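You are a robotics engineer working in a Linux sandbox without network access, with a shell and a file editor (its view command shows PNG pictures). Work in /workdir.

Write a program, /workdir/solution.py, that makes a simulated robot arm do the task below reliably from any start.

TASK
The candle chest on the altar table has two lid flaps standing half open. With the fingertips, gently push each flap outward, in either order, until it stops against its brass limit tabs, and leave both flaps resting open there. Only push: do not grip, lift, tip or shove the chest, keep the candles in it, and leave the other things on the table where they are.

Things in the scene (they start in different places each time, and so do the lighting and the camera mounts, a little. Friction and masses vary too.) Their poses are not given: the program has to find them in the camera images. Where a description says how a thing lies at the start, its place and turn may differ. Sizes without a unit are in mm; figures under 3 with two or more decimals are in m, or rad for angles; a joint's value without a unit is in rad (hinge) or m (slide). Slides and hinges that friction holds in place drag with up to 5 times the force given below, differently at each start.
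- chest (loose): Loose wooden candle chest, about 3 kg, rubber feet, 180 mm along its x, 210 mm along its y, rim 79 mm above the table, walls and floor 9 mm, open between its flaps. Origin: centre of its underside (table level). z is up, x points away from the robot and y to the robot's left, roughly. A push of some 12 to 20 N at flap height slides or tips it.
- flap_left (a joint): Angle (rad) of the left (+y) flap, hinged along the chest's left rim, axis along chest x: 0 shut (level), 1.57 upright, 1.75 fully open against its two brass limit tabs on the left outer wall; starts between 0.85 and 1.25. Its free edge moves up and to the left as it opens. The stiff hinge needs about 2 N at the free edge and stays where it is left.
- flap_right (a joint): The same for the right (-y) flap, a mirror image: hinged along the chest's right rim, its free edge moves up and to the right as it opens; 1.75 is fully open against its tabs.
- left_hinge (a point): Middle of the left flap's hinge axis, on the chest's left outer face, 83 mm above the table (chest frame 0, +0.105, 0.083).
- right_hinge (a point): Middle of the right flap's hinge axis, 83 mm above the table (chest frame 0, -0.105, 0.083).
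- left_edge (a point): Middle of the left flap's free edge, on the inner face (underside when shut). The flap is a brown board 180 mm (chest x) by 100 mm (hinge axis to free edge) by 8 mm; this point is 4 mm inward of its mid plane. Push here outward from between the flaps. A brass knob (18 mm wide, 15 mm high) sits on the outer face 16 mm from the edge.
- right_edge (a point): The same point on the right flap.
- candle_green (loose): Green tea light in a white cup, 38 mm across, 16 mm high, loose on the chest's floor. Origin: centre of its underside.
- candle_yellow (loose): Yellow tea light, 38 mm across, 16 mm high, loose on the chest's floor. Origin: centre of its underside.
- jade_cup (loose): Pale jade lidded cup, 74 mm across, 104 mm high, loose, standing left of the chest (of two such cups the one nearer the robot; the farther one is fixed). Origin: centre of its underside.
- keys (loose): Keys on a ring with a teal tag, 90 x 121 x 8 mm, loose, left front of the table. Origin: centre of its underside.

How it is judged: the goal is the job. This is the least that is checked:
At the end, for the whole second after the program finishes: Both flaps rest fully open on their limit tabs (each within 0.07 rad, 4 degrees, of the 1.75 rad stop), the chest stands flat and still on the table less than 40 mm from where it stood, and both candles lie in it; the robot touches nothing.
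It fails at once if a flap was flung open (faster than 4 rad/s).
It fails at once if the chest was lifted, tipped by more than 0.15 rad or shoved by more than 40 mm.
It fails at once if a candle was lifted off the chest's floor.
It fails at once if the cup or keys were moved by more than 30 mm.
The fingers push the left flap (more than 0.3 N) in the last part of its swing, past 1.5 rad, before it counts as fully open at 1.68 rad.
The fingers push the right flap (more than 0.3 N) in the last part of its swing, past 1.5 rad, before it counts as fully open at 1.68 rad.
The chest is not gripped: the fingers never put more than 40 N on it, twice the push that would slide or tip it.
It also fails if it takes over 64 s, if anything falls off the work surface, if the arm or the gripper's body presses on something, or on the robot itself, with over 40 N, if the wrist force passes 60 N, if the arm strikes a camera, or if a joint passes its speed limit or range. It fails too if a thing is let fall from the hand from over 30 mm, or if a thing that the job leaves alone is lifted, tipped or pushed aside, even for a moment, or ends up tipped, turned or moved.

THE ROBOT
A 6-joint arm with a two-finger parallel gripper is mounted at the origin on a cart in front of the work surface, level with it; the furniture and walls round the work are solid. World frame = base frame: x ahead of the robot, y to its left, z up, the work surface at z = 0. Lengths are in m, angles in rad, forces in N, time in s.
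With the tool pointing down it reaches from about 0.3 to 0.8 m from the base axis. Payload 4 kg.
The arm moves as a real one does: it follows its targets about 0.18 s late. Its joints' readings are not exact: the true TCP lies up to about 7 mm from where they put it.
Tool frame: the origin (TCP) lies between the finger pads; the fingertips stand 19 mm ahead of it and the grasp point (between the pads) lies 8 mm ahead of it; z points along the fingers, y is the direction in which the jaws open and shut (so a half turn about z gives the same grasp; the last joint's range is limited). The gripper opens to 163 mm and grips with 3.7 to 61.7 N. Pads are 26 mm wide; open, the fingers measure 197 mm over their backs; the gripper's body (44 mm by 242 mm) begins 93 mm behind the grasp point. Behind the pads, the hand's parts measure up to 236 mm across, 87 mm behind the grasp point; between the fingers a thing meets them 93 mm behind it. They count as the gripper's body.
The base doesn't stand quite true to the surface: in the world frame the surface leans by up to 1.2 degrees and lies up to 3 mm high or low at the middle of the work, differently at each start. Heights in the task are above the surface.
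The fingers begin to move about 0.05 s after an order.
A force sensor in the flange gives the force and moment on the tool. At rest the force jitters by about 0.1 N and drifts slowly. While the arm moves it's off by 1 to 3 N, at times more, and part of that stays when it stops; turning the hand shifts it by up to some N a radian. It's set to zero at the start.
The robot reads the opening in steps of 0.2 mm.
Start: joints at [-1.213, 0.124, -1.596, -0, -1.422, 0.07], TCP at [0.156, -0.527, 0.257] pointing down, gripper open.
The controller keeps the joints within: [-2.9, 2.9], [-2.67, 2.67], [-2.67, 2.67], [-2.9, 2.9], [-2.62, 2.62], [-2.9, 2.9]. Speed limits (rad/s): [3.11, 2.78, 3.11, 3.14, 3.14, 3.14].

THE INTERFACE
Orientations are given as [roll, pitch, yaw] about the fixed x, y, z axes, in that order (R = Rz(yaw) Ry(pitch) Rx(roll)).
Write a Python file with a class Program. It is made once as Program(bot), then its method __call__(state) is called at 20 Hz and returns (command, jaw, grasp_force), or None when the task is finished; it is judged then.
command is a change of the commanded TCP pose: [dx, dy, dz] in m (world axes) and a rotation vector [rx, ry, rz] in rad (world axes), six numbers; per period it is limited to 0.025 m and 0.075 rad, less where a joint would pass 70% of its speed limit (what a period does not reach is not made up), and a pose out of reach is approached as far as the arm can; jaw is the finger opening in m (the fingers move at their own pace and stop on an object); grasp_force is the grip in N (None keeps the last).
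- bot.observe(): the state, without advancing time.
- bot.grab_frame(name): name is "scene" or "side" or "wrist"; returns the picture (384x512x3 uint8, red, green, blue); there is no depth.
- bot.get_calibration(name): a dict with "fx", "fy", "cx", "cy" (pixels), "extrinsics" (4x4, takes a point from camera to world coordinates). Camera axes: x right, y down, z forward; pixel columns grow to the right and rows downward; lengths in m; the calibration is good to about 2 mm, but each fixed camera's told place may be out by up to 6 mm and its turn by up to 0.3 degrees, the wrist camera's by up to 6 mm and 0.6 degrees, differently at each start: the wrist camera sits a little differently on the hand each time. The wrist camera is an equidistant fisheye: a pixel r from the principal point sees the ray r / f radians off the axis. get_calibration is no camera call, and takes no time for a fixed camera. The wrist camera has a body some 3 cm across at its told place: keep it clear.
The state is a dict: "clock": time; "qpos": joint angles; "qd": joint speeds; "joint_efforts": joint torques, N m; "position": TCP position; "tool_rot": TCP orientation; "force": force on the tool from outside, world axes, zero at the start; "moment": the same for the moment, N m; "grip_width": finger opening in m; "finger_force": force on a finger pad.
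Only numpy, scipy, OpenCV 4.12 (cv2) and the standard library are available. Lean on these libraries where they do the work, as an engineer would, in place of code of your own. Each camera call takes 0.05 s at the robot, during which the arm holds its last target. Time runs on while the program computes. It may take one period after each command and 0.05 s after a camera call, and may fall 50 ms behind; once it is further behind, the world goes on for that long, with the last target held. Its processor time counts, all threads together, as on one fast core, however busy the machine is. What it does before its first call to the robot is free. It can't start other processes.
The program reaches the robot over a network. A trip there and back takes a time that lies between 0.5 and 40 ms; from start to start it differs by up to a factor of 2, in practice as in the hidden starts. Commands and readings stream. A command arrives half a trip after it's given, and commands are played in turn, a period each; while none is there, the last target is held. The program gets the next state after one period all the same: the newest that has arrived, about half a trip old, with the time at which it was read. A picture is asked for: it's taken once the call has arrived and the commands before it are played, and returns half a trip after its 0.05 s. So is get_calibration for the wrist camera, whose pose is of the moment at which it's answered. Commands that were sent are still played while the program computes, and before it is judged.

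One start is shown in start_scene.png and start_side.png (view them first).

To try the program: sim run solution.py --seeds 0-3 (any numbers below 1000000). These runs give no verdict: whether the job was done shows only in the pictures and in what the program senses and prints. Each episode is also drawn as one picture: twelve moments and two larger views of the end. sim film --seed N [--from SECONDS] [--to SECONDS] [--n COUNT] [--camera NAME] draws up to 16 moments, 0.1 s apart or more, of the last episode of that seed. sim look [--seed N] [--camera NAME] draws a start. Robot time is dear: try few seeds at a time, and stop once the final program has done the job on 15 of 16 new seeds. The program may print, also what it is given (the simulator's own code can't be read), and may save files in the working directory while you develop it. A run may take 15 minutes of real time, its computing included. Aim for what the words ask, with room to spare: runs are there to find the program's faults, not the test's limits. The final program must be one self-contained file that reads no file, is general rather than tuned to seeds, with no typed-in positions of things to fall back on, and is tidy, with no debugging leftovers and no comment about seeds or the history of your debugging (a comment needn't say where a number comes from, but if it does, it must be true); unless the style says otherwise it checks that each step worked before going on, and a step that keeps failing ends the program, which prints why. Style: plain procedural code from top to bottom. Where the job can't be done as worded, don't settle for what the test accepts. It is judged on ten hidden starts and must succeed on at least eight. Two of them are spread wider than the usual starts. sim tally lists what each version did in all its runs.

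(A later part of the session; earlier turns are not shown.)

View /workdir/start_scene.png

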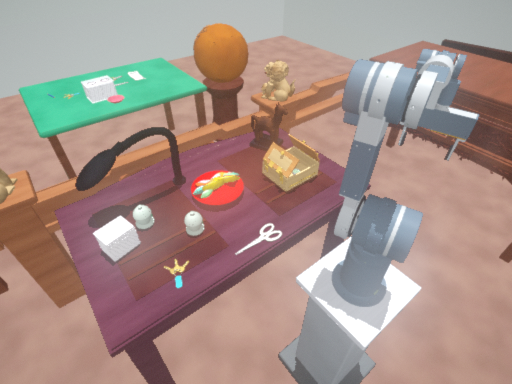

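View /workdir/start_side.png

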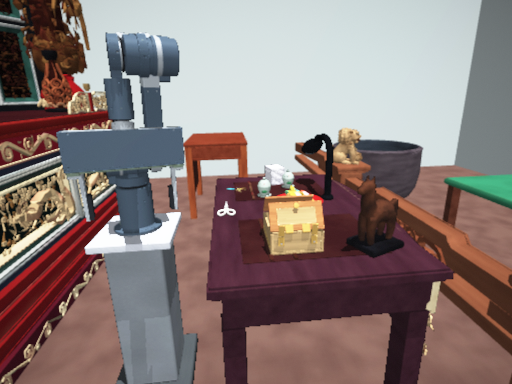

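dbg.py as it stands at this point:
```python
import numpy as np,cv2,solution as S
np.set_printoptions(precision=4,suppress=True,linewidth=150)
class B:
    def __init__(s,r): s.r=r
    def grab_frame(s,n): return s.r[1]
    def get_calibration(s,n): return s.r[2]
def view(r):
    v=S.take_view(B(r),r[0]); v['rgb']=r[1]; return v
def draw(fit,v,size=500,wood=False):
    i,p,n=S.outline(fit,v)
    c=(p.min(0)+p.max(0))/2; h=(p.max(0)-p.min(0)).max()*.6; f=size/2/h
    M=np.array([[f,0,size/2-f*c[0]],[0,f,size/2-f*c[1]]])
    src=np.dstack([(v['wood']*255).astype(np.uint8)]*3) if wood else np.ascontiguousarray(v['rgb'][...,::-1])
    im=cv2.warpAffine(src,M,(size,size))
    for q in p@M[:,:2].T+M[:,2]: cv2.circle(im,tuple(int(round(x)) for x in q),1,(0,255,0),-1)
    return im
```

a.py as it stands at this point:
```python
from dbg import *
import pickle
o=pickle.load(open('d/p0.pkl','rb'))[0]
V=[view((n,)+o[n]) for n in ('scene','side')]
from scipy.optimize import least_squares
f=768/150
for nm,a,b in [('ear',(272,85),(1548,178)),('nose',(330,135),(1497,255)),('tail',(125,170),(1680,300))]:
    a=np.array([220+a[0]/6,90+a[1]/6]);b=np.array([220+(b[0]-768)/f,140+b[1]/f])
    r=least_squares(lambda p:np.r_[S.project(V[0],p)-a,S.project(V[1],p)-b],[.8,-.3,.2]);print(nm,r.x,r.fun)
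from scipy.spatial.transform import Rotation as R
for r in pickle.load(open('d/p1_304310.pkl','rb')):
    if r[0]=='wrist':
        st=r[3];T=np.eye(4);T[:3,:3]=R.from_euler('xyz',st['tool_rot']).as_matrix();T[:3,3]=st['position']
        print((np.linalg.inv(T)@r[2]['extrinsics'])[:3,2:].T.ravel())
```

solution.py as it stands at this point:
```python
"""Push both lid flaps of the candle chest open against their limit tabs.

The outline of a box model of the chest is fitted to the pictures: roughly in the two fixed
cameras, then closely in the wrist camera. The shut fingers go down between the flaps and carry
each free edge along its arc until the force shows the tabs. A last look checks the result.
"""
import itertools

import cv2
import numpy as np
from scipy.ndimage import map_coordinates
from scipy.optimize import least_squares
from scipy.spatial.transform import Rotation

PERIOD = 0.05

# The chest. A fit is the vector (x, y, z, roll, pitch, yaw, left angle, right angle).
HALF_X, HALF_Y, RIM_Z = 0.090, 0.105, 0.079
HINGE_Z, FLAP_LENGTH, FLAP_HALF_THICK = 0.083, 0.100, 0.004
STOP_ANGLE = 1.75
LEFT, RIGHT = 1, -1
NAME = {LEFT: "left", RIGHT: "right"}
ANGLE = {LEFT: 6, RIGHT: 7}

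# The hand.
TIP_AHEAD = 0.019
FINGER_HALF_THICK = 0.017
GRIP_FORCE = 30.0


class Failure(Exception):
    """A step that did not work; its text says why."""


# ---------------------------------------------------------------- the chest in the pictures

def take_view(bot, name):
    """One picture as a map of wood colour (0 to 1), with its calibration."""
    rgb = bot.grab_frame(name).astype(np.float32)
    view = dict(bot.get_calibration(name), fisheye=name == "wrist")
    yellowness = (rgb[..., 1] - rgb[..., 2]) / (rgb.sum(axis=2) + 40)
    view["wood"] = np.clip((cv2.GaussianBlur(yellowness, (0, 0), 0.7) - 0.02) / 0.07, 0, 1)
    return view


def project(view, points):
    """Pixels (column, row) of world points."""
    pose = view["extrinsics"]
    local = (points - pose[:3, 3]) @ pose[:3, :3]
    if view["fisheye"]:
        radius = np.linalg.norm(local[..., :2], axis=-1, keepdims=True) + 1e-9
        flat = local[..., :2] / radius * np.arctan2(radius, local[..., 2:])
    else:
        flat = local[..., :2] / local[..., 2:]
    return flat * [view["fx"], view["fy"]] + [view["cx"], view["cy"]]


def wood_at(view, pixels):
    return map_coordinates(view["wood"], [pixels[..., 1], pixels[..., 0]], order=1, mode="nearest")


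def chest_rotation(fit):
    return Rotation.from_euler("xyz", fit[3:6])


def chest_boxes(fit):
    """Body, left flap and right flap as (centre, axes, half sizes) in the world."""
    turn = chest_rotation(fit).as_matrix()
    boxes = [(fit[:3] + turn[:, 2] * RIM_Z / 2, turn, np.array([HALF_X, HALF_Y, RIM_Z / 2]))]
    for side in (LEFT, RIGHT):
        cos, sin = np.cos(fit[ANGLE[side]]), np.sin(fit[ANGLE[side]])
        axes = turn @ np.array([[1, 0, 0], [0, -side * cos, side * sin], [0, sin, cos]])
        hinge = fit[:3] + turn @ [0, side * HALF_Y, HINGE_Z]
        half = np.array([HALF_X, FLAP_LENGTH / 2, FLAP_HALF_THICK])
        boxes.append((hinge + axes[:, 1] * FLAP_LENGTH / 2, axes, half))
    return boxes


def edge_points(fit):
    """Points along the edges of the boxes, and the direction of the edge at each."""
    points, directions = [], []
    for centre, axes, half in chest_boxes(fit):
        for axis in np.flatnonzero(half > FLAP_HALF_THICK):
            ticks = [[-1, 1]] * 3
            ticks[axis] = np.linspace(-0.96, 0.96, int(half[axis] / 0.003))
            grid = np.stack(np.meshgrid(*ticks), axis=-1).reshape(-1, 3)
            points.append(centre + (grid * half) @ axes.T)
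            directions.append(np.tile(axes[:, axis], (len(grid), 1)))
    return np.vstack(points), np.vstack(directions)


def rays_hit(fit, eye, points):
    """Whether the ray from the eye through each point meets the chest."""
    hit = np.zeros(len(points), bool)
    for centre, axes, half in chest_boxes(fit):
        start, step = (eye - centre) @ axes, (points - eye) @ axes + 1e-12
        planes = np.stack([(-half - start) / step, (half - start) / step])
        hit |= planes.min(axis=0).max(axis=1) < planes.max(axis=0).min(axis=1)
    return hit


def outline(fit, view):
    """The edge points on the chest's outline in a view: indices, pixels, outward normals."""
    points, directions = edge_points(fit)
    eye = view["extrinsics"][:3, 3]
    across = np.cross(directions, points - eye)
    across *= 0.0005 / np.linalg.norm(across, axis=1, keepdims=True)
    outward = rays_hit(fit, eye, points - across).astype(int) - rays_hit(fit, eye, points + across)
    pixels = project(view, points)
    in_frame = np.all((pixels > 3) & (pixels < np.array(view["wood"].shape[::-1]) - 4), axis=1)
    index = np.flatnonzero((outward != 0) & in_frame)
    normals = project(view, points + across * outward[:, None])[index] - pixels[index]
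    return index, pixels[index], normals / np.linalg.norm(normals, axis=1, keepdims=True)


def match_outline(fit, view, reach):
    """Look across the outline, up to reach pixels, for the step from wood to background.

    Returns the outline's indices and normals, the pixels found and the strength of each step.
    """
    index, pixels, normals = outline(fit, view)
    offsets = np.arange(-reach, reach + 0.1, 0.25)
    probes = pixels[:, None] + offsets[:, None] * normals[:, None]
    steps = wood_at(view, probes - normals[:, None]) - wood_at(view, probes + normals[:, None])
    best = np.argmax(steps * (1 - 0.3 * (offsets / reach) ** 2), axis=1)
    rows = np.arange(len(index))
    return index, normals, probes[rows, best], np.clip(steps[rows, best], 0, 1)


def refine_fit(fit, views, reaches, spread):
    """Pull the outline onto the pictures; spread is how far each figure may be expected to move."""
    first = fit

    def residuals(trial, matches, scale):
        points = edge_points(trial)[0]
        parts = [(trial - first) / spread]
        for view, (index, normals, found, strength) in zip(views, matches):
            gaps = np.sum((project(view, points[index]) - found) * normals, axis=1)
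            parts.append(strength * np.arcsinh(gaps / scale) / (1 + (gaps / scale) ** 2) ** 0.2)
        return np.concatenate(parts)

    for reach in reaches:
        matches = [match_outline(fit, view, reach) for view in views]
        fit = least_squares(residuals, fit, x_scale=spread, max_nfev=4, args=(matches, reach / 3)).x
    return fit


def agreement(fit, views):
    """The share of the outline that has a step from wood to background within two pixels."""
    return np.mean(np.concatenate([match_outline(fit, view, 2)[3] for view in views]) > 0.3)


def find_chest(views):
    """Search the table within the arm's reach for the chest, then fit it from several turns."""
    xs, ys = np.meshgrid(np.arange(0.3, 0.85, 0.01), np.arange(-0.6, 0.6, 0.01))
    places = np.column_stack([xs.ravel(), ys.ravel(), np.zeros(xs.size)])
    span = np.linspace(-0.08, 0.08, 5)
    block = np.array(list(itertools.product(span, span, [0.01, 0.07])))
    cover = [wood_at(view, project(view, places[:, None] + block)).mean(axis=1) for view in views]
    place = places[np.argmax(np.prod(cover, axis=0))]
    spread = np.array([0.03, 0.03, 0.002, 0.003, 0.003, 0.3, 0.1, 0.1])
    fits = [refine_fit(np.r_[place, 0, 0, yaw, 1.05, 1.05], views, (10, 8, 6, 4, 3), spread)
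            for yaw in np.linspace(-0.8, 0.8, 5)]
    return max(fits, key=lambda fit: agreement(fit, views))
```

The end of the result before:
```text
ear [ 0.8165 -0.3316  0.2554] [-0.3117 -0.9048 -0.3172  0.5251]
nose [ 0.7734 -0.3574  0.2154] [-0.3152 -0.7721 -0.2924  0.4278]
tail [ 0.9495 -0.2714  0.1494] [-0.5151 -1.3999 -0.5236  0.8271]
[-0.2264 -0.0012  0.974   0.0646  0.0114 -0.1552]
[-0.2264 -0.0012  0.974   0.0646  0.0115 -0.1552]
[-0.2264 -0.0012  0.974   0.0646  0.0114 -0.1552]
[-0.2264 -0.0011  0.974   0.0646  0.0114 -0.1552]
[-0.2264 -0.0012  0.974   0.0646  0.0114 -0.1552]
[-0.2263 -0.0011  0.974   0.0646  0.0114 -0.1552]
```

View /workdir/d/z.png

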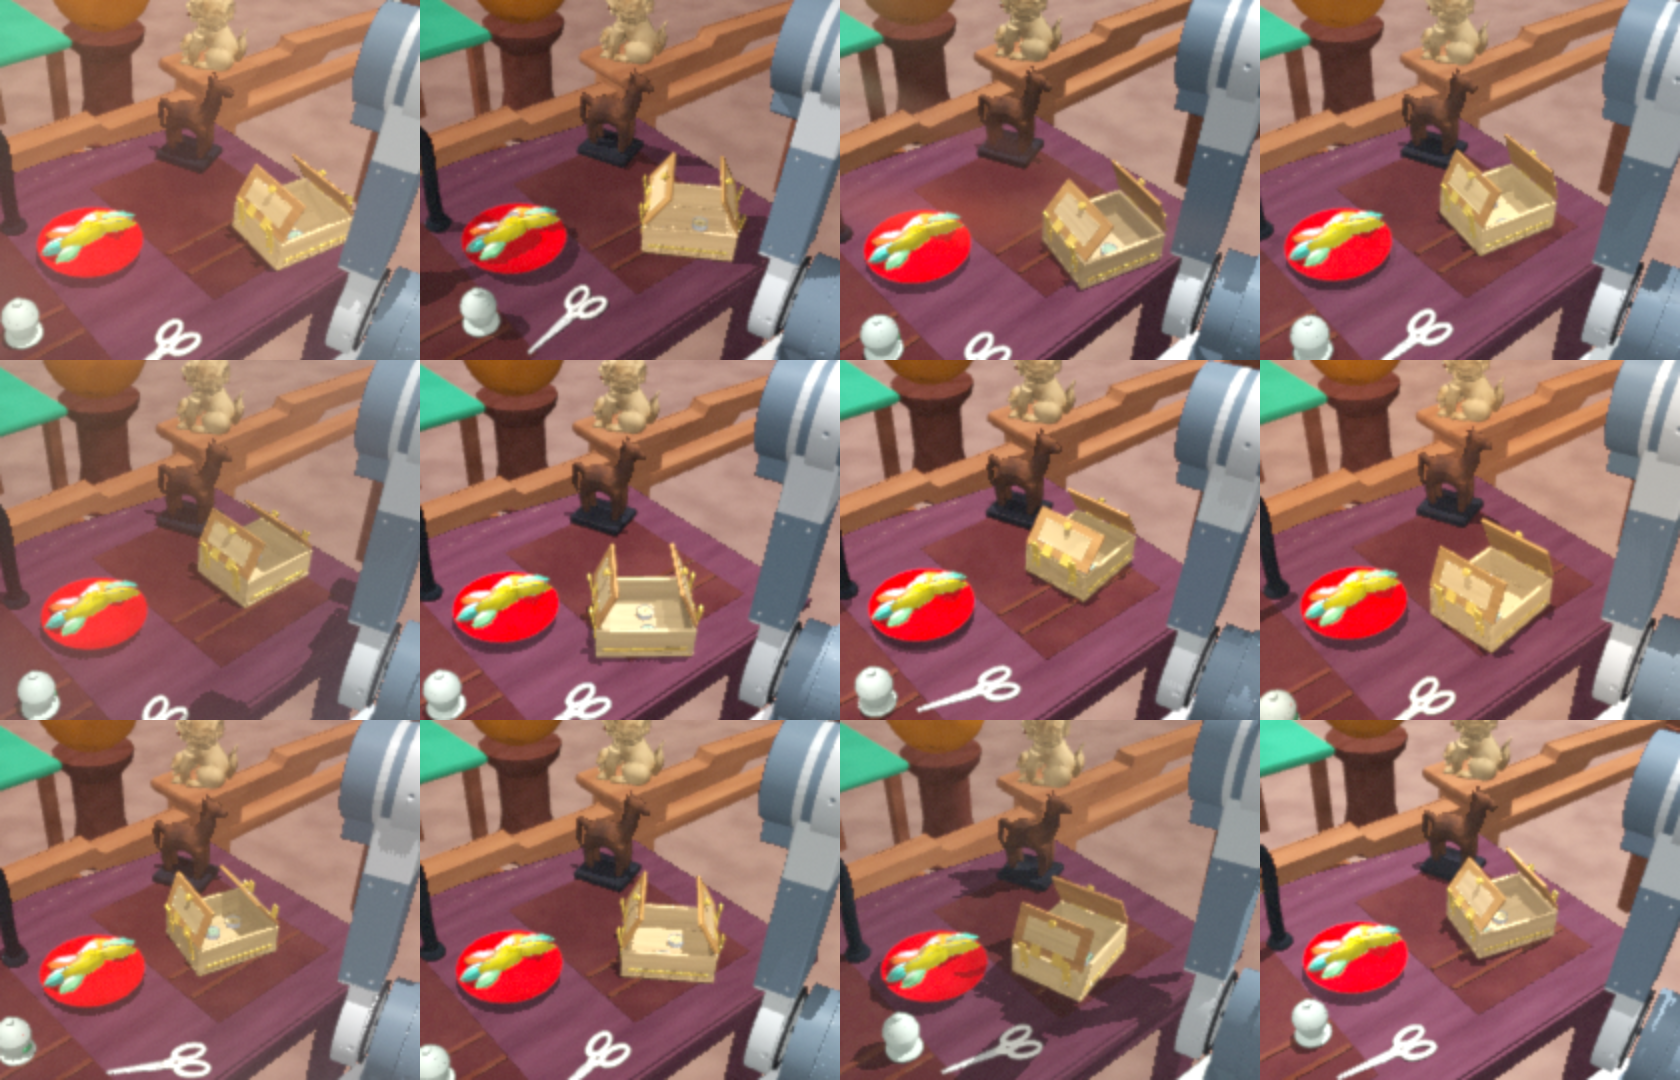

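```bash
cd /workdir; python3 - <<'E'
s=open('solution.py').read()
s=s.replace("np.linspace(-0.8, 0.8, 5)]","np.linspace(-1.2, 1.2, 7)]")
s=s.replace("""    return max(fits, key=lambda fit: agreement(fit, views))
""","""    fit = max(fits, key=lambda fit: agreement(fit, views))
    fit[5] = (fit[5] + np.pi / 2) % np.pi - np.pi / 2
    return fit
""")
s+='''

# ---------------------------------------------------------------- moving the hand
# These are generators that yield one command a period. "hand" holds the commanded pose.

def command(hand, position, rotation):
    """The command that takes the commanded pose to this one, with the fingers shut."""
    change = np.r_[position - hand["position"], (rotation * hand["rotation"].inv()).as_rotvec()]
    hand.update(position=position, rotation=rotation)
    return change, 0.0, GRIP_FORCE


def hold(hand, seconds):
    for _ in range(round(seconds / PERIOD)):
        yield command(hand, hand["position"], hand["rotation"])


def move(bot, hand, position, rotation, speed, force_limit=None):
    """Go straight to a pose, easing in and out, and check that the hand got there."""
    start, start_rotation = hand["position"], hand["rotation"]
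    turn = (rotation * start_rotation.inv()).as_rotvec()
    seconds = max(np.linalg.norm(position - start) / speed, np.linalg.norm(turn) / 0.6, 0.3)
    rest_force = bot.observe()["force"]
    for phase in np.linspace(0, np.pi, int(seconds / PERIOD) + 2)[1:]:
        share = (1 - np.cos(phase)) / 2
        yield command(hand, start + share * (position - start),
                      Rotation.from_rotvec(share * turn) * start_rotation)
        if force_limit and np.linalg.norm(bot.observe()["force"] - rest_force) > force_limit:
            raise Failure("the hand met something on its way")
    yield from hold(hand, 0.4)
    if np.linalg.norm(bot.observe()["position"] - position) > 0.006:
        raise Failure("the hand did not reach its target")


def hand_pose(fit, point, lean=0.0):
    """World pose for the TCP at a point of the chest frame, jaws across the chest, pointing down.

    A positive lean tips the top of the hand towards the chest's left.
    """
    turn = chest_rotation(fit)
    return fit[:3] + turn.apply(point), turn * Rotation.from_euler("x", np.pi - lean)


def free_edge(side, angle):
    """The middle of a flap's free edge, on its inner face, in the chest frame."""
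    cos, sin = np.cos(angle), np.sin(angle)
    return np.array([0, side * (HALF_Y - FLAP_LENGTH * cos - FLAP_HALF_THICK * sin),
                     HINGE_Z + FLAP_LENGTH * sin - FLAP_HALF_THICK * cos])


def pushing_pose(fit, side, angle, shift):
    """The pose with a fingertip's back on the free edge, moved outward by shift.

    The hand comes to lean further out than the flap, so it always bears on the very edge, where
    the least force is needed.
    """
    lean = np.interp(angle, [0.95, 1.5], [0.0, 0.22])
    along = np.array([0, side * np.sin(lean), np.cos(lean)])
    outward = np.array([0, side * np.cos(lean), -np.sin(lean)])
    overlap = np.interp(angle, [0.85, 1.5], [0.021, 0.016])
    point = free_edge(side, angle) - FINGER_HALF_THICK * outward + (TIP_AHEAD - overlap) * along
    return hand_pose(fit, point + [0, side * shift, 0], side * lean)


# ---------------------------------------------------------------- the steps of the job

def survey(bot, hand, fit):
    """Fit the chest anew from two wrist pictures taken above it."""
    views = []
    for across in (-0.04, 0.04):
        yield from move(bot, hand, *hand_pose(fit, [-0.085, across, 0.32]), speed=0.17)
        views.append(take_view(bot, "wrist"))
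    spread = np.array([0.02, 0.02, 0.01, 0.01, 0.01, 0.1, 0.2, 0.2])
    fit = refine_fit(fit, views, (20, 14, 10, 6, 4, 3, 2), spread)
    print("survey", fit.round(4), agreement(fit, views))
    if agreement(fit, views) < 0.6:
        raise Failure("the chest's outline does not fit the wrist pictures")
    return fit


def push_flap(bot, hand, fit, side):
    angle = fit[ANGLE[side]]
    outward = chest_rotation(fit).apply([0, side, 0])
    shift = -0.014
    yield from move(bot, hand, *pushing_pose(fit, side, angle, shift), speed=0.08, force_limit=8)
    rest = bot.observe()["force"]
    hand["phase"] = 1
    push = 0
    while push < 1.3:
        shift += 0.010 * PERIOD
        if shift > 0.02:
            raise Failure("no flap")
        yield command(hand, *pushing_pose(fit, side, angle, shift))
        push = (rest - bot.observe()["force"]) @ outward
    shift -= (hand["position"] - bot.observe()["position"]) @ outward
    print("shift", shift)
    hand["phase"] = 2
    pushes = []
    while angle < STOP_ANGLE + 0.06:
        angle += np.interp(angle, [1.5, 1.65], [0.22, 0.05]) * PERIOD
        yield command(hand, *pushing_pose(fit, side, angle, shift))
        push = (rest - bot.observe()["force"]) @ outward
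        pushes.append(push)
        if angle > 1.68 and push > np.median(pushes[-20:]) + 2.5:
            break
    print("stop", angle, push, np.median(pushes[-20:]))
    hand["phase"] = 3
    yield command(hand, *pushing_pose(fit, side, angle, shift - 0.002))
    yield from move(bot, hand, *pushing_pose(fit, side, angle, shift - 0.025), speed=0.05)
    hand["phase"] = 0
    fit[ANGLE[side]] = STOP_ANGLE


def job(bot, hand):
    state = bot.observe()
    hand.update(position=state["position"], rotation=Rotation.from_euler("xyz", state["tool_rot"]))
    views = [take_view(bot, name) for name in ("scene", "side")]
    fit = find_chest(views)
    print("coarse", fit.round(4), agreement(fit, views))
    fit = yield from survey(bot, hand, fit)
    middle = (free_edge(LEFT, fit[6]) + free_edge(RIGHT, fit[7]))[1] / 2
    yield from move(bot, hand, *hand_pose(fit, [0, middle, 0.225]), speed=0.15)
    yield from move(bot, hand, *hand_pose(fit, [0, middle, 0.175]), speed=0.06, force_limit=8)
    for side in (LEFT, RIGHT):
        yield from push_flap(bot, hand, fit, side)
    yield from move(bot, hand, *hand_pose(fit, [0, -0.04, 0.24]), speed=0.12)
    fit = yield from survey(bot, hand, fit)


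class Program:
    def __init__(self, bot):
        self.hand = {}
        self.steps = job(bot, self.hand)

    def __call__(self, state):
        try:
            return next(self.steps, None)
        except Failure as failure:
            print("Gave up:", failure)
            return None
'''
open('solution.py','w').write(s)
E
cat > wrap.txt <<'E'

import pickle
_P=Program
class _Bot:
    def __init__(s,b): s.b=b; s.views=[]
    def observe(s): return s.b.observe()
    def grab_frame(s,n): s.im=s.b.grab_frame(n); return s.im
    def get_calibration(s,n):
        c=s.b.get_calibration(n); s.views.append((n,s.im,c,s.b.observe())); return c
class Program:
    def __init__(s,bot):
        s.b=_Bot(bot); s.p=_P(s.b); s.log=[]; s.c=np.zeros(3)
    def __call__(s,st):
        r=s.p(st)
        if r is not None: s.c=s.c+r[0][:3]
        s.log.append(np.r_[st['clock'],st['position'],st['force'],st['tool_rot'],s.c])
        if r is None:
            k='%05d'%(abs(s.b.views[0][2]['extrinsics'][0,3])*1e5)
            print('key',k)
            pickle.dump((s.b.views,np.array(s.log)),open('/workdir/d/r_%s.pkl'%k,'wb'))
        return r
E
cat solution.py wrap.txt > dev.py; sim run dev.py --seeds 0-2; python3 -c "import matplotlib; print(1)"
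```

```text
seed 0: ran (31.89 s, 1.1 s of it while the program computed)
  peaks (forces smoothed over 0.04 s; joint_speed as a share of its limit): {'wrist_N': 11.86, 'joint_speed': 0.2}
  printed:
    coarse [ 5.6820e-01 -2.3560e-01 -5.0000e-04  4.0000e-04  1.1000e-03 -7.3520e-01
      1.0950e+00  1.0069e+00] 0.9214780600461894
    survey [ 0.5704 -0.2221 -0.002   0.0179  0.0091 -0.6932  1.0861  1.0154] 0.8712328767123287
    shift 0.00022966202976046346
    stop 1.78241404083122 10.095334537764053 7.277742932928846
    shift 0.0013367617292684173
    stop 1.7788737268979995 10.21456908130824 6.992285087855416
    survey [ 5.6820e-01 -2.2430e-01 -1.5000e-03  2.6100e-02  1.1000e-02 -6.9180e-01
      1.7815e+00  1.7173e+00] 0.9742268041237113
    key 22185
seed 1: ran (30.68 s, 1.45 s of it while the program computed)
  peaks (forces smoothed over 0.04 s; joint_speed as a share of its limit): {'wrist_N': 9.58, 'joint_speed': 0.23}
  printed:
    coarse [ 5.3000e-01 -1.8780e-01 -3.5000e-03  5.0000e-04  2.5000e-03  2.8890e-01
      1.2259e+00  1.1276e+00] 0.9232736572890026
    survey [ 5.1690e-01 -1.8010e-01  2.0000e-04  1.5100e-02  2.6300e-02  2.9640e-01
      1.2346e+00  1.1300e+00] 0.8615384615384616
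    shift -0.0036439485225160627
    stop 1.771205745520939 6.7571689596376325 3.5038847867550342
    shift 0.0069151525426291065
    stop 1.757402677936704 7.119295857268791 3.933574729998008
    survey [ 0.5166 -0.1798 -0.0049  0.0172  0.0227  0.2974  1.7637  1.7562] 0.9458762886597938
    key 18996
seed 2: ran (30.87 s, 1.01 s of it while the program computed)
  peaks (forces smoothed over 0.04 s; joint_speed as a share of its limit): {'wrist_N': 8.47, 'joint_speed': 0.2}
  printed:
    coarse [ 5.8860e-01 -1.6120e-01 -1.8000e-03  5.0000e-04  1.1000e-03 -2.6270e-01
      9.8730e-01  1.1967e+00] 0.9726775956284153
    survey [ 5.8100e-01 -1.6400e-01 -4.2000e-03  2.0000e-03  1.0000e-03 -3.0420e-01
      9.7340e-01  1.2147e+00] 0.9081364829396326
    shift 0.002781378346660795
    stop 1.7543260473458202 3.725533207599226 0.49400513379806876
    shift -0.00014013310090988437
    stop 1.7541868866147419 6.50829945580865 2.1378869120634265
    survey [ 0.5812 -0.1622 -0.0058  0.0064  0.0068 -0.3038  1.7351  1.7571] 0.9716494845360825
    key 23028
seed 0 drawn, picture: /workdir/pics/film_8_0.png
seed 1 drawn, picture: /workdir/pics/film_8_1.png
seed 2 drawn, picture: /workdir/pics/film_8_2.png
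3 run
Traceback (most recent call last):
  File "<string>", line 1, in <module>
    import matplotlib; print(1)
    ^^^^^^^^^^^^^^^^^
ModuleNotFoundError: No module named 'matplotlib'
```

```bash
cd /workdir; cat > plot.py <<'E'
import sys,pickle
from dbg import *
rows=[]
for k in sys.argv[1:]:
    v,L=pickle.load(open(f'd/r_{k}.pkl','rb'))
    yaw=np.median(L[:,9]); y=np.array([-np.sin(yaw),np.cos(yaw),0]); x=np.array([np.cos(yaw),np.sin(yaw),0])
    im=np.full((400,1800,3),255,np.uint8); T=L[-1,0]-5
    X=((L[:,0]-5)/T*1800)
    for f in range(-14,15,2): cv2.line(im,(0,200-f*13),(1800,200-f*13),(220,)*3); cv2.putText(im,str(f),(0,200-f*13),0,.4,(0,0,0))
    for t in range(5,int(T+5)): cv2.putText(im,str(t),(int((t-5)/T*1800),395),0,.4,(0,0,0))
    p=L[:,1:4]@y
    for s,c in [(L[:,4:7]@y,(0,0,255)),(L[:,4:7]@x,(0,160,0)),(L[:,6],(255,0,0)),((p-np.median(p))*100,(0,0,0))]:
        cv2.polylines(im,[np.c_[X,200-13*s].astype(np.int32)],False,c,1,cv2.LINE_AA)
    rows.append(im)
cv2.imwrite('d/z.png',np.vstack(rows))
E
python3 plot.py 22185 18996 23028
```

View /workdir/d/z.png

View /workdir/pics/film_8_0.png

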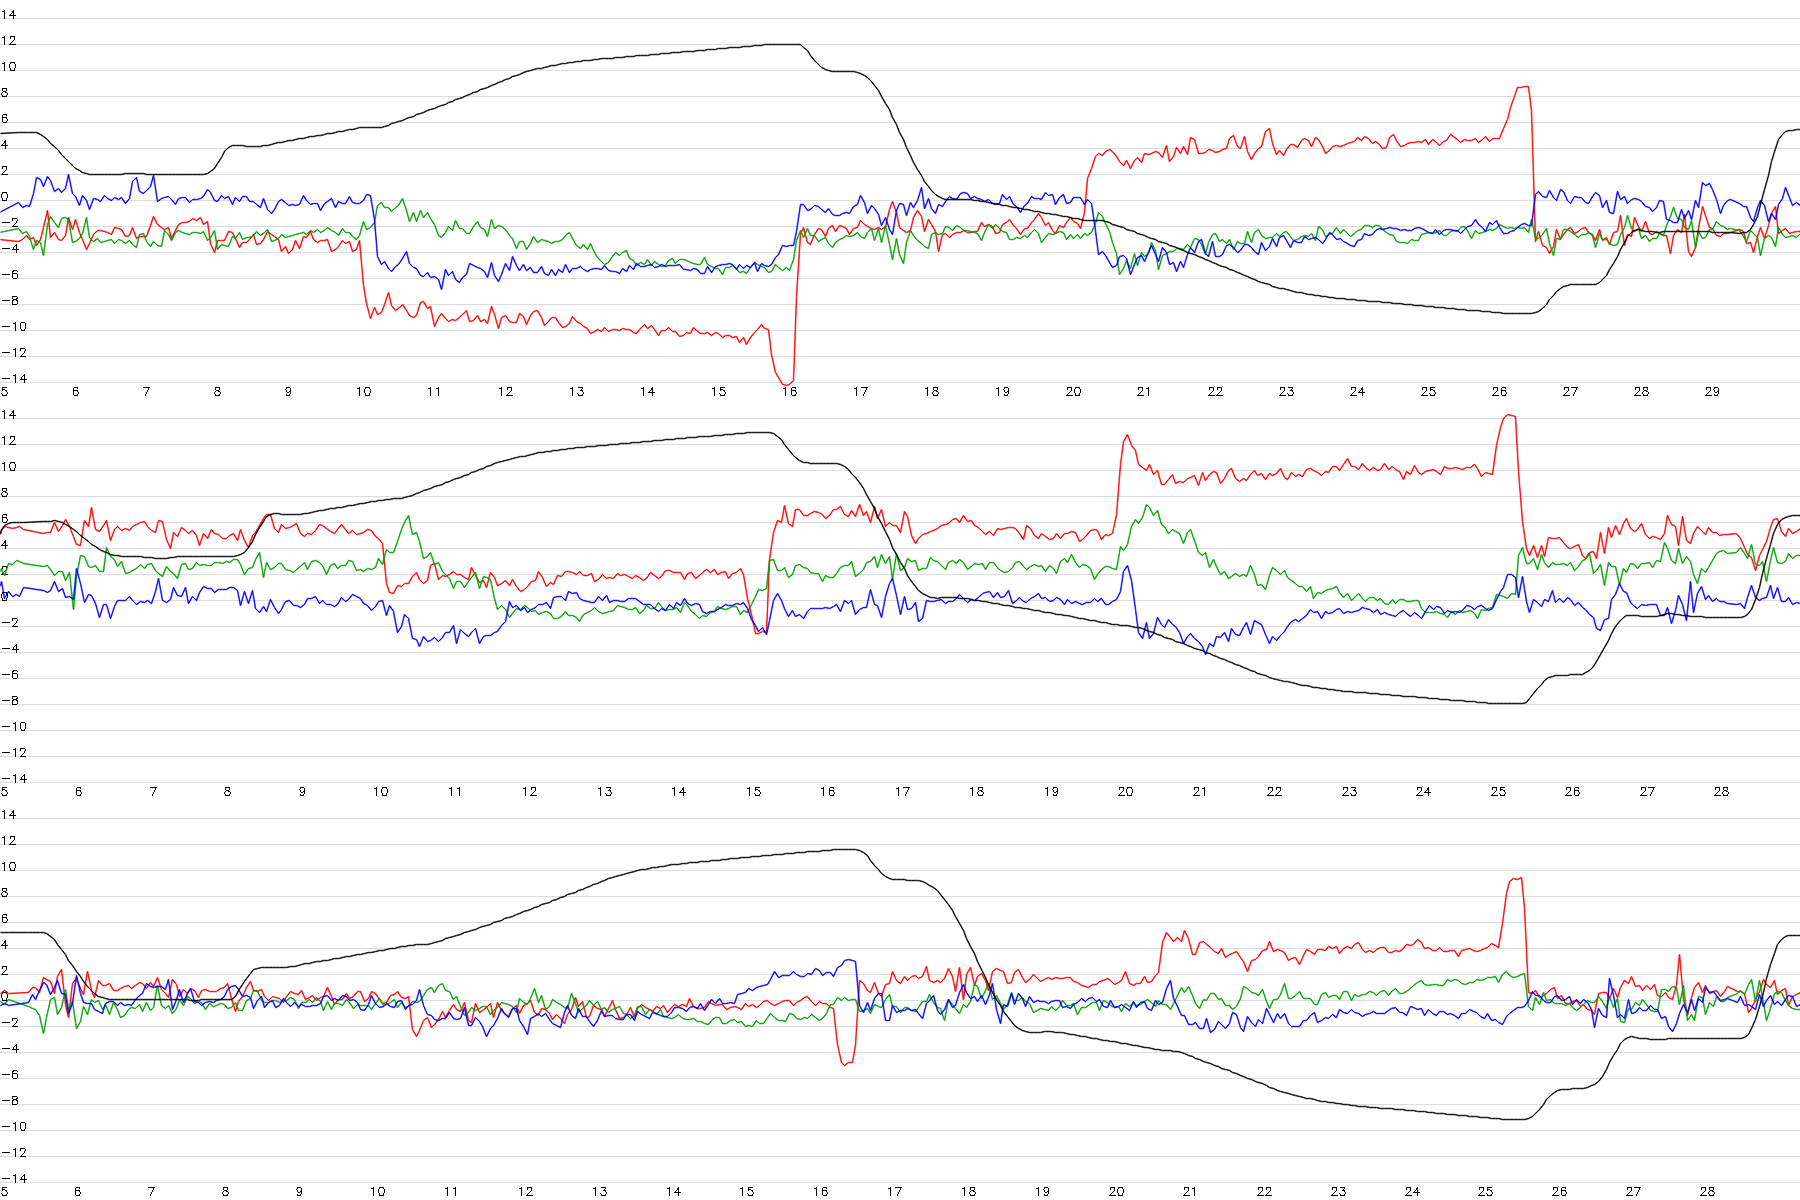

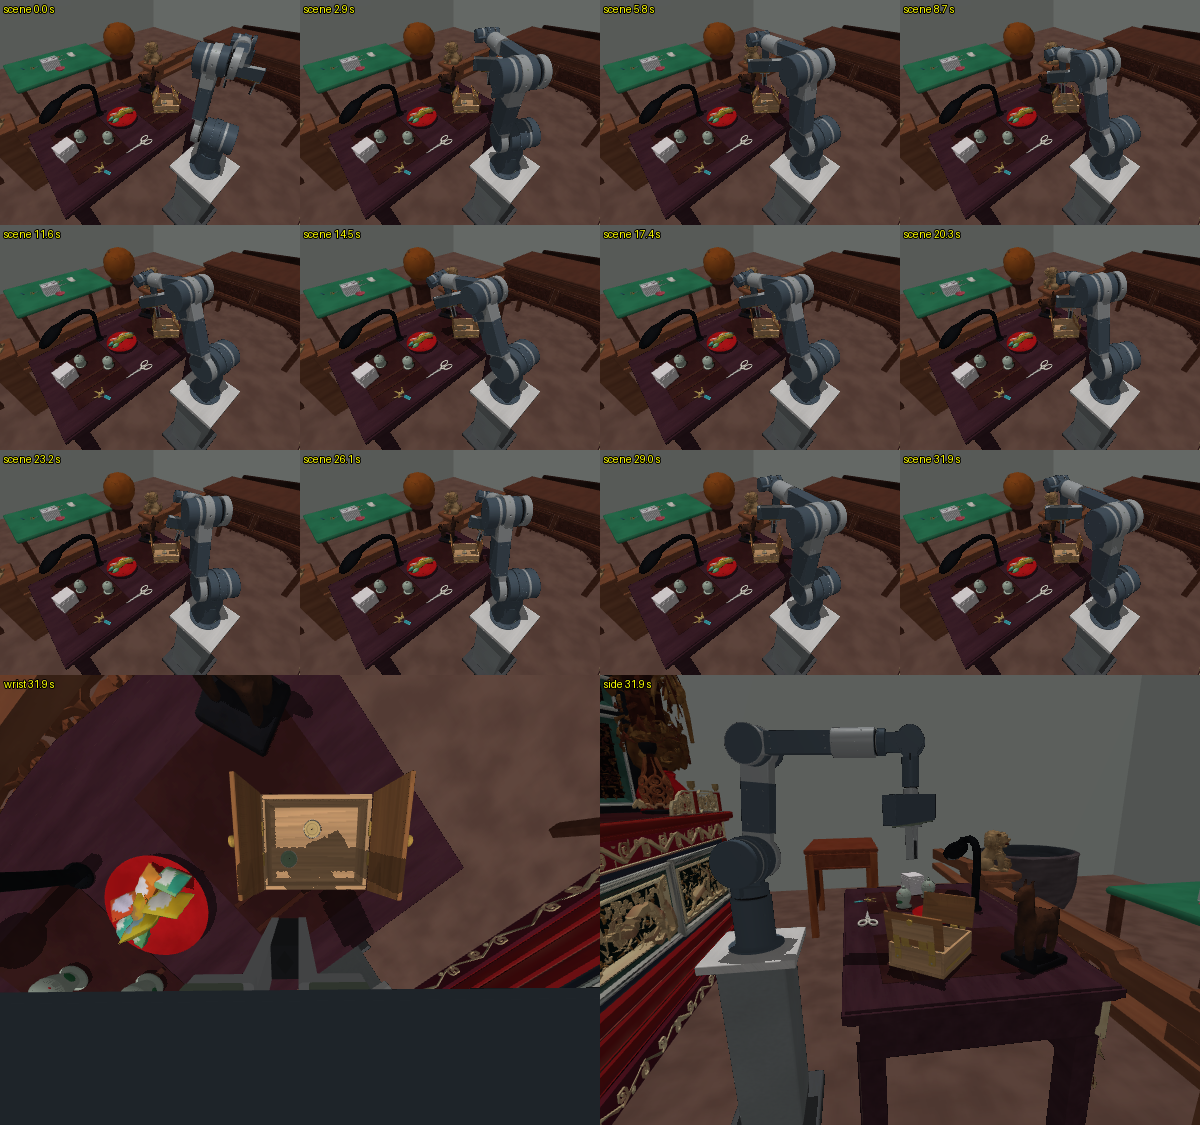

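```bash
cd /workdir; cat > a.py <<'E'
from dbg import *
import pickle
rows=[]
for k in ['22185','18996','23028']:
    o,L=pickle.load(open(f'd/r_{k}.pkl','rb'));V=[view(r) for r in o]
    f=S.find_chest(V[:2]);sp=np.array([0.02,0.02,0.01,0.01,0.01,0.1,0.2,0.2])
    g=S.refine_fit(f,V[2:4],(20,14,10,6,4,3,2),sp);h=g.copy();h[6:]=1.75
    h=S.refine_fit(h,V[4:6],(20,14,10,6,4,3,2),sp);print(g,h)
    rows.append(np.hstack([draw(g,V[2]),draw(h,V[4]),draw(h,V[5]),draw(h,V[5],wood=1)]))
cv2.imwrite('d/z.png',np.vstack(rows))
E
python3 a.py
```

View /workdir/d/z.png

```text
[ 0.5704 -0.2221 -0.002   0.0179  0.0091 -0.6932  1.0861  1.0154] [ 0.5682 -0.2243 -0.0015  0.0261  0.011  -0.6918  1.7815  1.7173]
[ 0.5169 -0.1801  0.0002  0.0151  0.0263  0.2964  1.2346  1.13  ] [ 0.5166 -0.1798 -0.0049  0.0172  0.0227  0.2974  1.7637  1.7562]
[ 0.581  -0.164  -0.0042  0.002   0.001  -0.3042  0.9734  1.2147] [ 0.5812 -0.1622 -0.0058  0.0064  0.0068 -0.3038  1.7351  1.7571]
```

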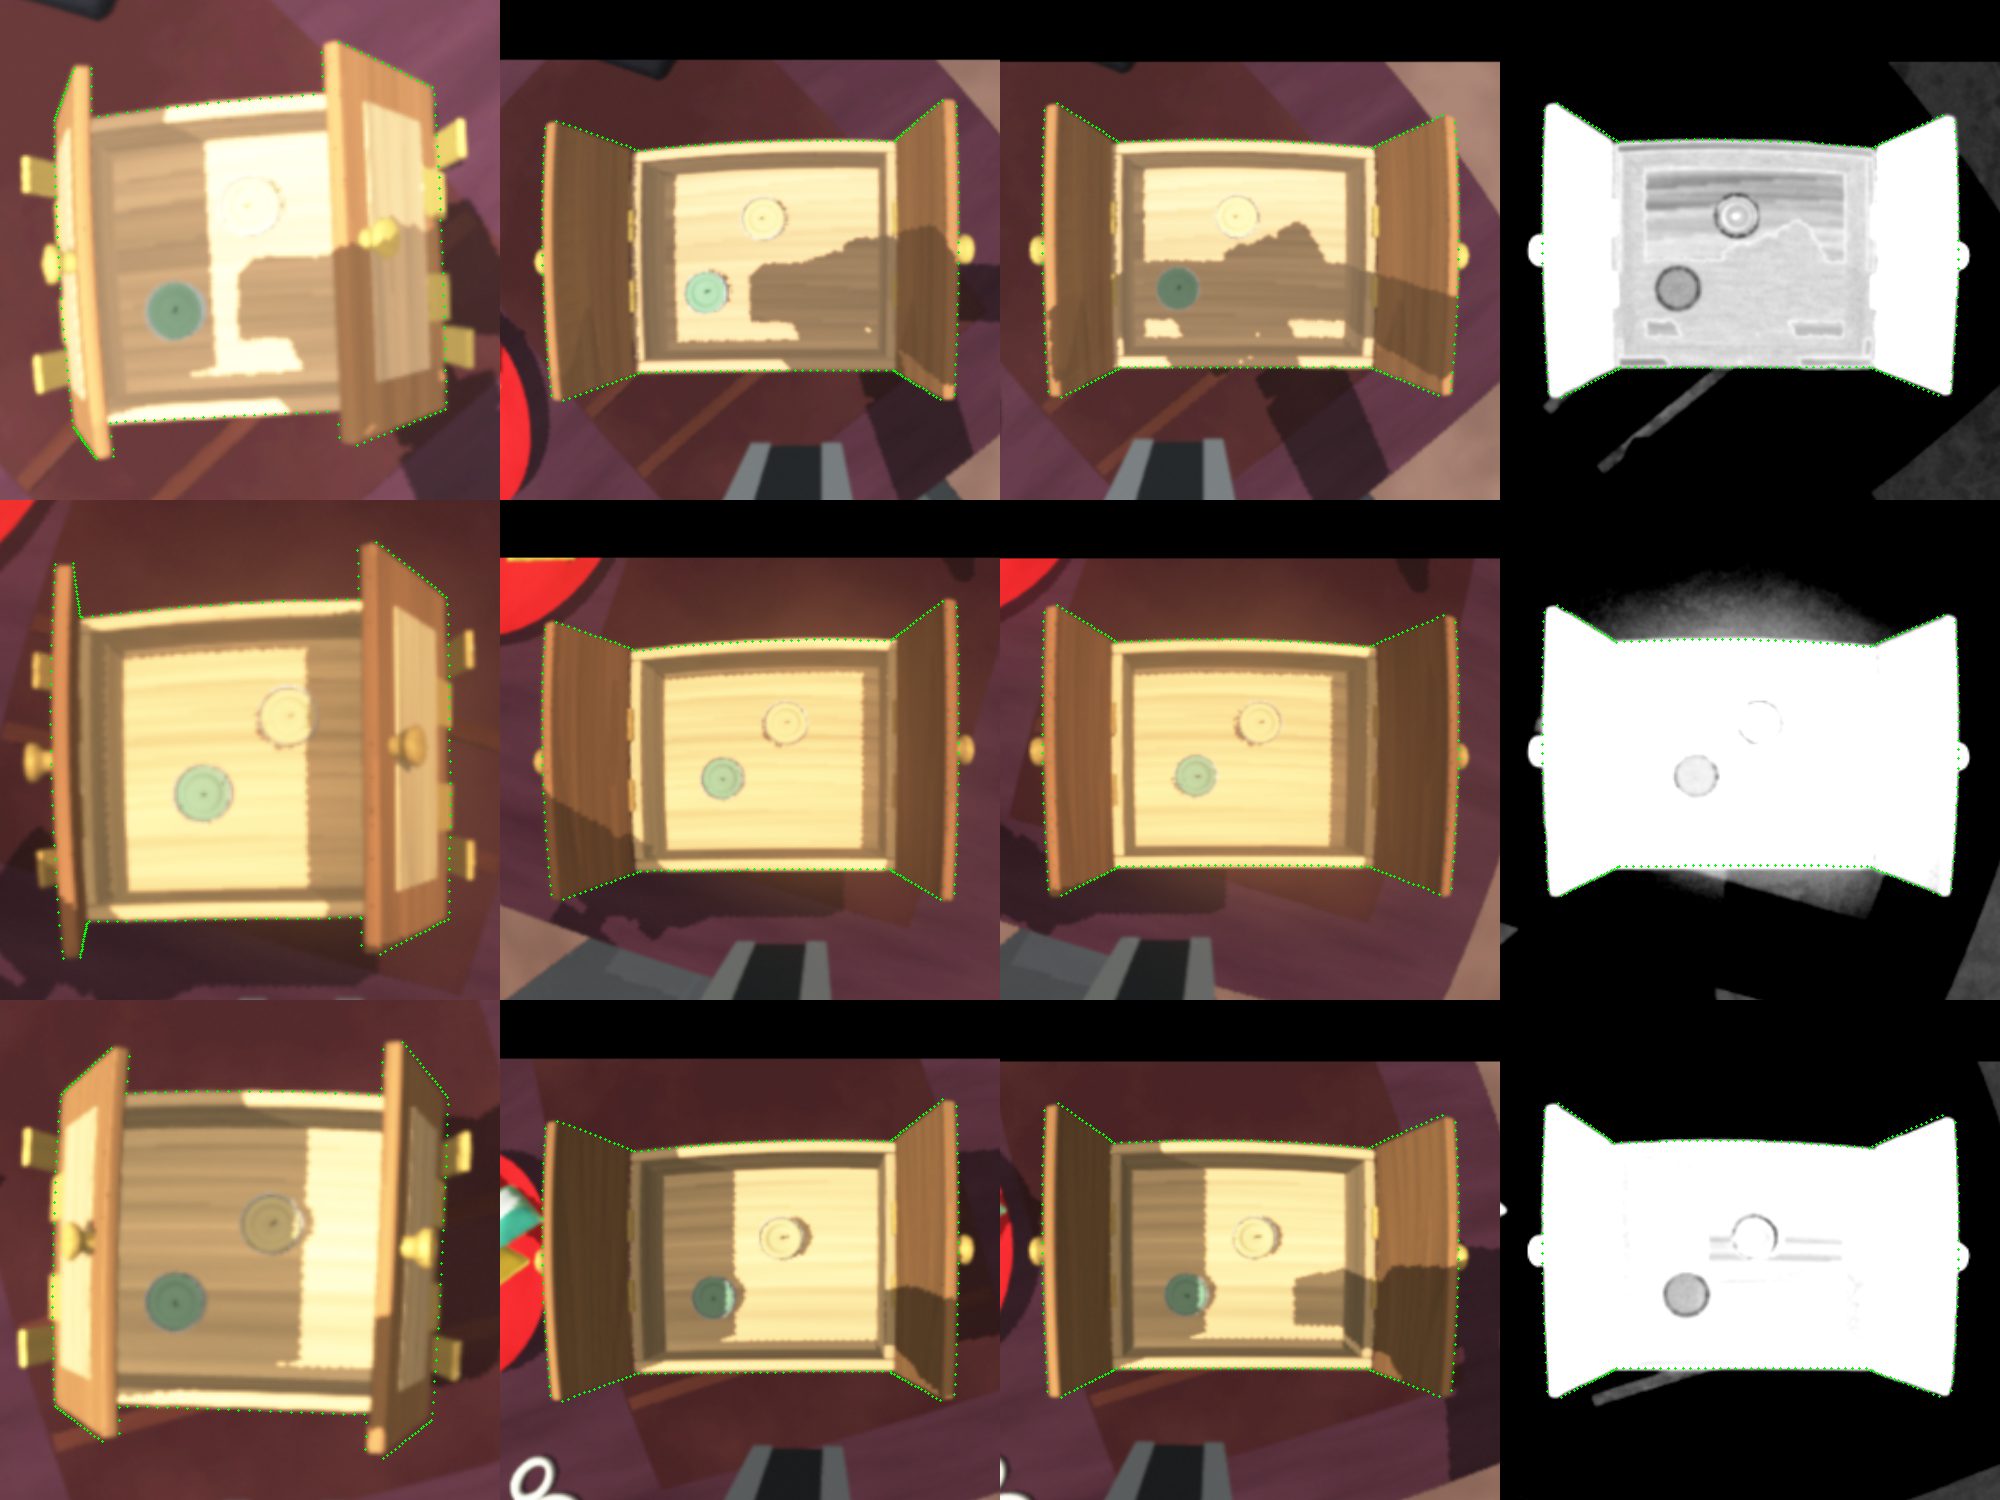

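```bash
cd /workdir; cat > a.py <<'E'
from dbg import *
import pickle,sys
def mk(lo,hi):
    def tv(bot,name):
        rgb = bot.grab_frame(name).astype(np.float32)
        view = dict(bot.get_calibration(name), fisheye=name == "wrist")
        y = (rgb[..., 1] - rgb[..., 2]) / (rgb.sum(axis=2) + 40)
        view["wood"] = np.clip(cv2.GaussianBlur(y, (0, 0), 0.7),lo,hi)/0.07-lo/0.07
        return view
    return tv
for lo,hi in [(0.02,0.09),(0.0,0.13)]:
  S.take_view=mk(lo,hi);print(lo,hi)
  for k in ['22185','18996','23028']:
    o,L=pickle.load(open(f'd/r_{k}.pkl','rb'))
    for gain in [(1,1,1),(1.1,1,.85),(.9,1,1.15),(1.35,1.35,1.35),(.6,.6,.6)]:
        V=[view((r[0],np.clip(r[1]*np.array(gain),0,255).astype(np.uint8),r[2])) for r in o]
        f=S.find_chest(V[:2]);sp=np.array([0.02,0.02,0.01,0.01,0.01,0.1,0.2,0.2])
        g=S.refine_fit(f,V[2:4],(20,14,10,6,4,3,2),sp);h=g.copy();h[6:]=1.75
        h=S.refine_fit(h,V[4:6],(10,6,4,3,2),sp);print(f[[0,1,5]].round(3),g.round(3),h[6:].round(3),np.round([h[6:].sum(),S.agreement(f,V[:2]),S.agreement(g,V[2:4]),S.agreement(h,V[4:6])],3))
E
OMP_NUM_THREADS=1 python3 a.py
```

```text
0.02 0.09
[ 0.568 -0.236 -0.735] [ 0.57  -0.222 -0.002  0.018  0.009 -0.693  1.086  1.015] [1.782 1.717] [3.499 0.921 0.871 0.974]
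[ 0.571 -0.241 -0.69 ] [ 0.57  -0.222  0.002  0.016  0.011 -0.694  1.066  1.006] [1.764 1.726] [3.49  0.813 0.838 0.941]
[0.694 0.107 1.259] [ 0.729  0.072 -0.006 -0.     0.001  1.231  1.349  1.047] [1.841 1.75 ] [3.591 0.175 0.112 0.124]
[ 0.571 -0.236 -0.692] [ 0.57  -0.222 -0.002  0.018  0.01  -0.694  1.087  1.016] [1.777 1.728] [3.505 0.926 0.836 0.969]
[ 0.572 -0.236 -0.657] [ 0.57  -0.222 -0.002  0.017  0.009 -0.693  1.087  1.018] [1.784 1.713] [3.497 0.923 0.877 0.974]
[ 0.53  -0.188  0.289] [ 0.517 -0.18   0.     0.015  0.026  0.296  1.235  1.13 ] [1.765 1.755] [3.52  0.923 0.862 0.946]
[ 0.529 -0.19   0.307] [ 0.517 -0.182  0.004  0.007  0.021  0.3    1.229  1.108] [1.759 1.75 ] [3.509 0.837 0.51  0.621]
[ 0.53  -0.188  0.287] [ 0.518 -0.18  -0.003  0.014  0.014  0.301  1.347  1.132] [1.748 1.763] [3.511 0.931 0.728 0.972]
[ 0.53  -0.188  0.29 ] [ 0.517 -0.18   0.     0.016  0.027  0.297  1.237  1.125] [1.769 1.752] [3.521 0.928 0.853 0.912]
[ 0.53  -0.188  0.288] [ 0.517 -0.18   0.     0.013  0.024  0.295  1.227  1.136] [1.76 1.76] [3.52  0.926 0.889 0.969]
[ 0.589 -0.161 -0.263] [ 0.581 -0.164 -0.004  0.002  0.001 -0.304  0.973  1.215] [1.735 1.757] [3.492 0.973 0.908 0.972]
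[ 0.589 -0.165 -0.265] [ 0.581 -0.164 -0.     0.002  0.001 -0.305  0.965  1.201] [1.732 1.755] [3.486 0.935 0.844 0.948]
[ 0.59  -0.162 -0.287] [ 0.581 -0.164 -0.007 -0.004 -0.    -0.305  0.973  1.234] [1.756 1.751] [3.508 0.946 0.897 0.969]
[ 0.588 -0.161 -0.261] [ 0.581 -0.164 -0.004 -0.     0.001 -0.304  0.968  1.217] [1.738 1.757] [3.494 0.975 0.905 0.969]
[ 0.589 -0.161 -0.268] [ 0.581 -0.164 -0.005  0.001  0.001 -0.304  0.973  1.217] [1.736 1.754] [3.49  0.976 0.911 0.972]
0.0 0.13
[ 0.572 -0.237 -0.679] [ 0.57  -0.222 -0.001  0.021  0.01  -0.693  1.089  1.008] [1.778 1.718] [3.496 0.96  0.907 0.974]
[ 0.572 -0.236 -0.69 ] [ 0.57  -0.223 -0.     0.018  0.009 -0.693  1.087  1.007] [1.757 1.735] [3.492 0.924 0.899 0.974]
[ 0.573 -0.236 -0.654] [ 0.57  -0.222 -0.003  0.017  0.008 -0.692  1.09   1.02 ] [1.789 1.712] [3.5   0.952 0.894 0.974]
[ 0.572 -0.237 -0.679] [ 0.57  -0.222 -0.002  0.02   0.01  -0.693  1.092  1.009] [1.772 1.731] [3.503 0.962 0.907 0.974]
[ 0.572 -0.237 -0.676] [ 0.57  -0.222 -0.001  0.021  0.01  -0.693  1.089  1.009] [1.78  1.716] [3.495 0.955 0.907 0.974]
[ 0.53  -0.188  0.29 ] [ 0.516 -0.18   0.     0.02   0.03   0.3    1.242  1.118] [1.757 1.753] [3.51  0.954 0.886 0.977]
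[ 0.529 -0.188  0.296] [ 0.516 -0.181  0.001  0.019  0.03   0.3    1.243  1.114] [1.751 1.756] [3.507 0.931 0.885 0.974]
[ 0.53  -0.188  0.288] [ 0.517 -0.18  -0.001  0.017  0.025  0.297  1.247  1.124] [1.758 1.758] [3.517 0.964 0.897 0.972]
[ 0.53  -0.188  0.29 ] [ 0.516 -0.18   0.     0.017  0.029  0.299  1.238  1.123] [1.763 1.754] [3.517 0.946 0.889 0.954]
[ 0.53  -0.188  0.291] [ 0.517 -0.181  0.001  0.018  0.028  0.298  1.242  1.111] [1.756 1.752] [3.509 0.959 0.894 0.977]
[ 0.59  -0.162 -0.28 ] [ 0.581 -0.164 -0.004 -0.002  0.002 -0.305  0.968  1.218] [1.737 1.748] [3.486 0.984 0.913 0.972]
[ 0.59  -0.161 -0.273] [ 0.581 -0.164 -0.004  0.003  0.002 -0.304  0.974  1.21 ] [1.735 1.753] [3.488 0.978 0.911 0.972]
[ 0.591 -0.162 -0.292] [ 0.581 -0.164 -0.005 -0.005  0.001 -0.305  0.966  1.229] [1.747 1.753] [3.501 0.971 0.914 0.972]
[ 0.591 -0.161 -0.281] [ 0.581 -0.164 -0.004 -0.003  0.001 -0.304  0.966  1.22 ] [1.737 1.749] [3.485 0.984 0.916 0.972]
[ 0.591 -0.162 -0.28 ] [ 0.581 -0.164 -0.004 -0.001  0.002 -0.305  0.97   1.217] [1.74  1.744] [3.484 0.984 0.913 0.972]
```

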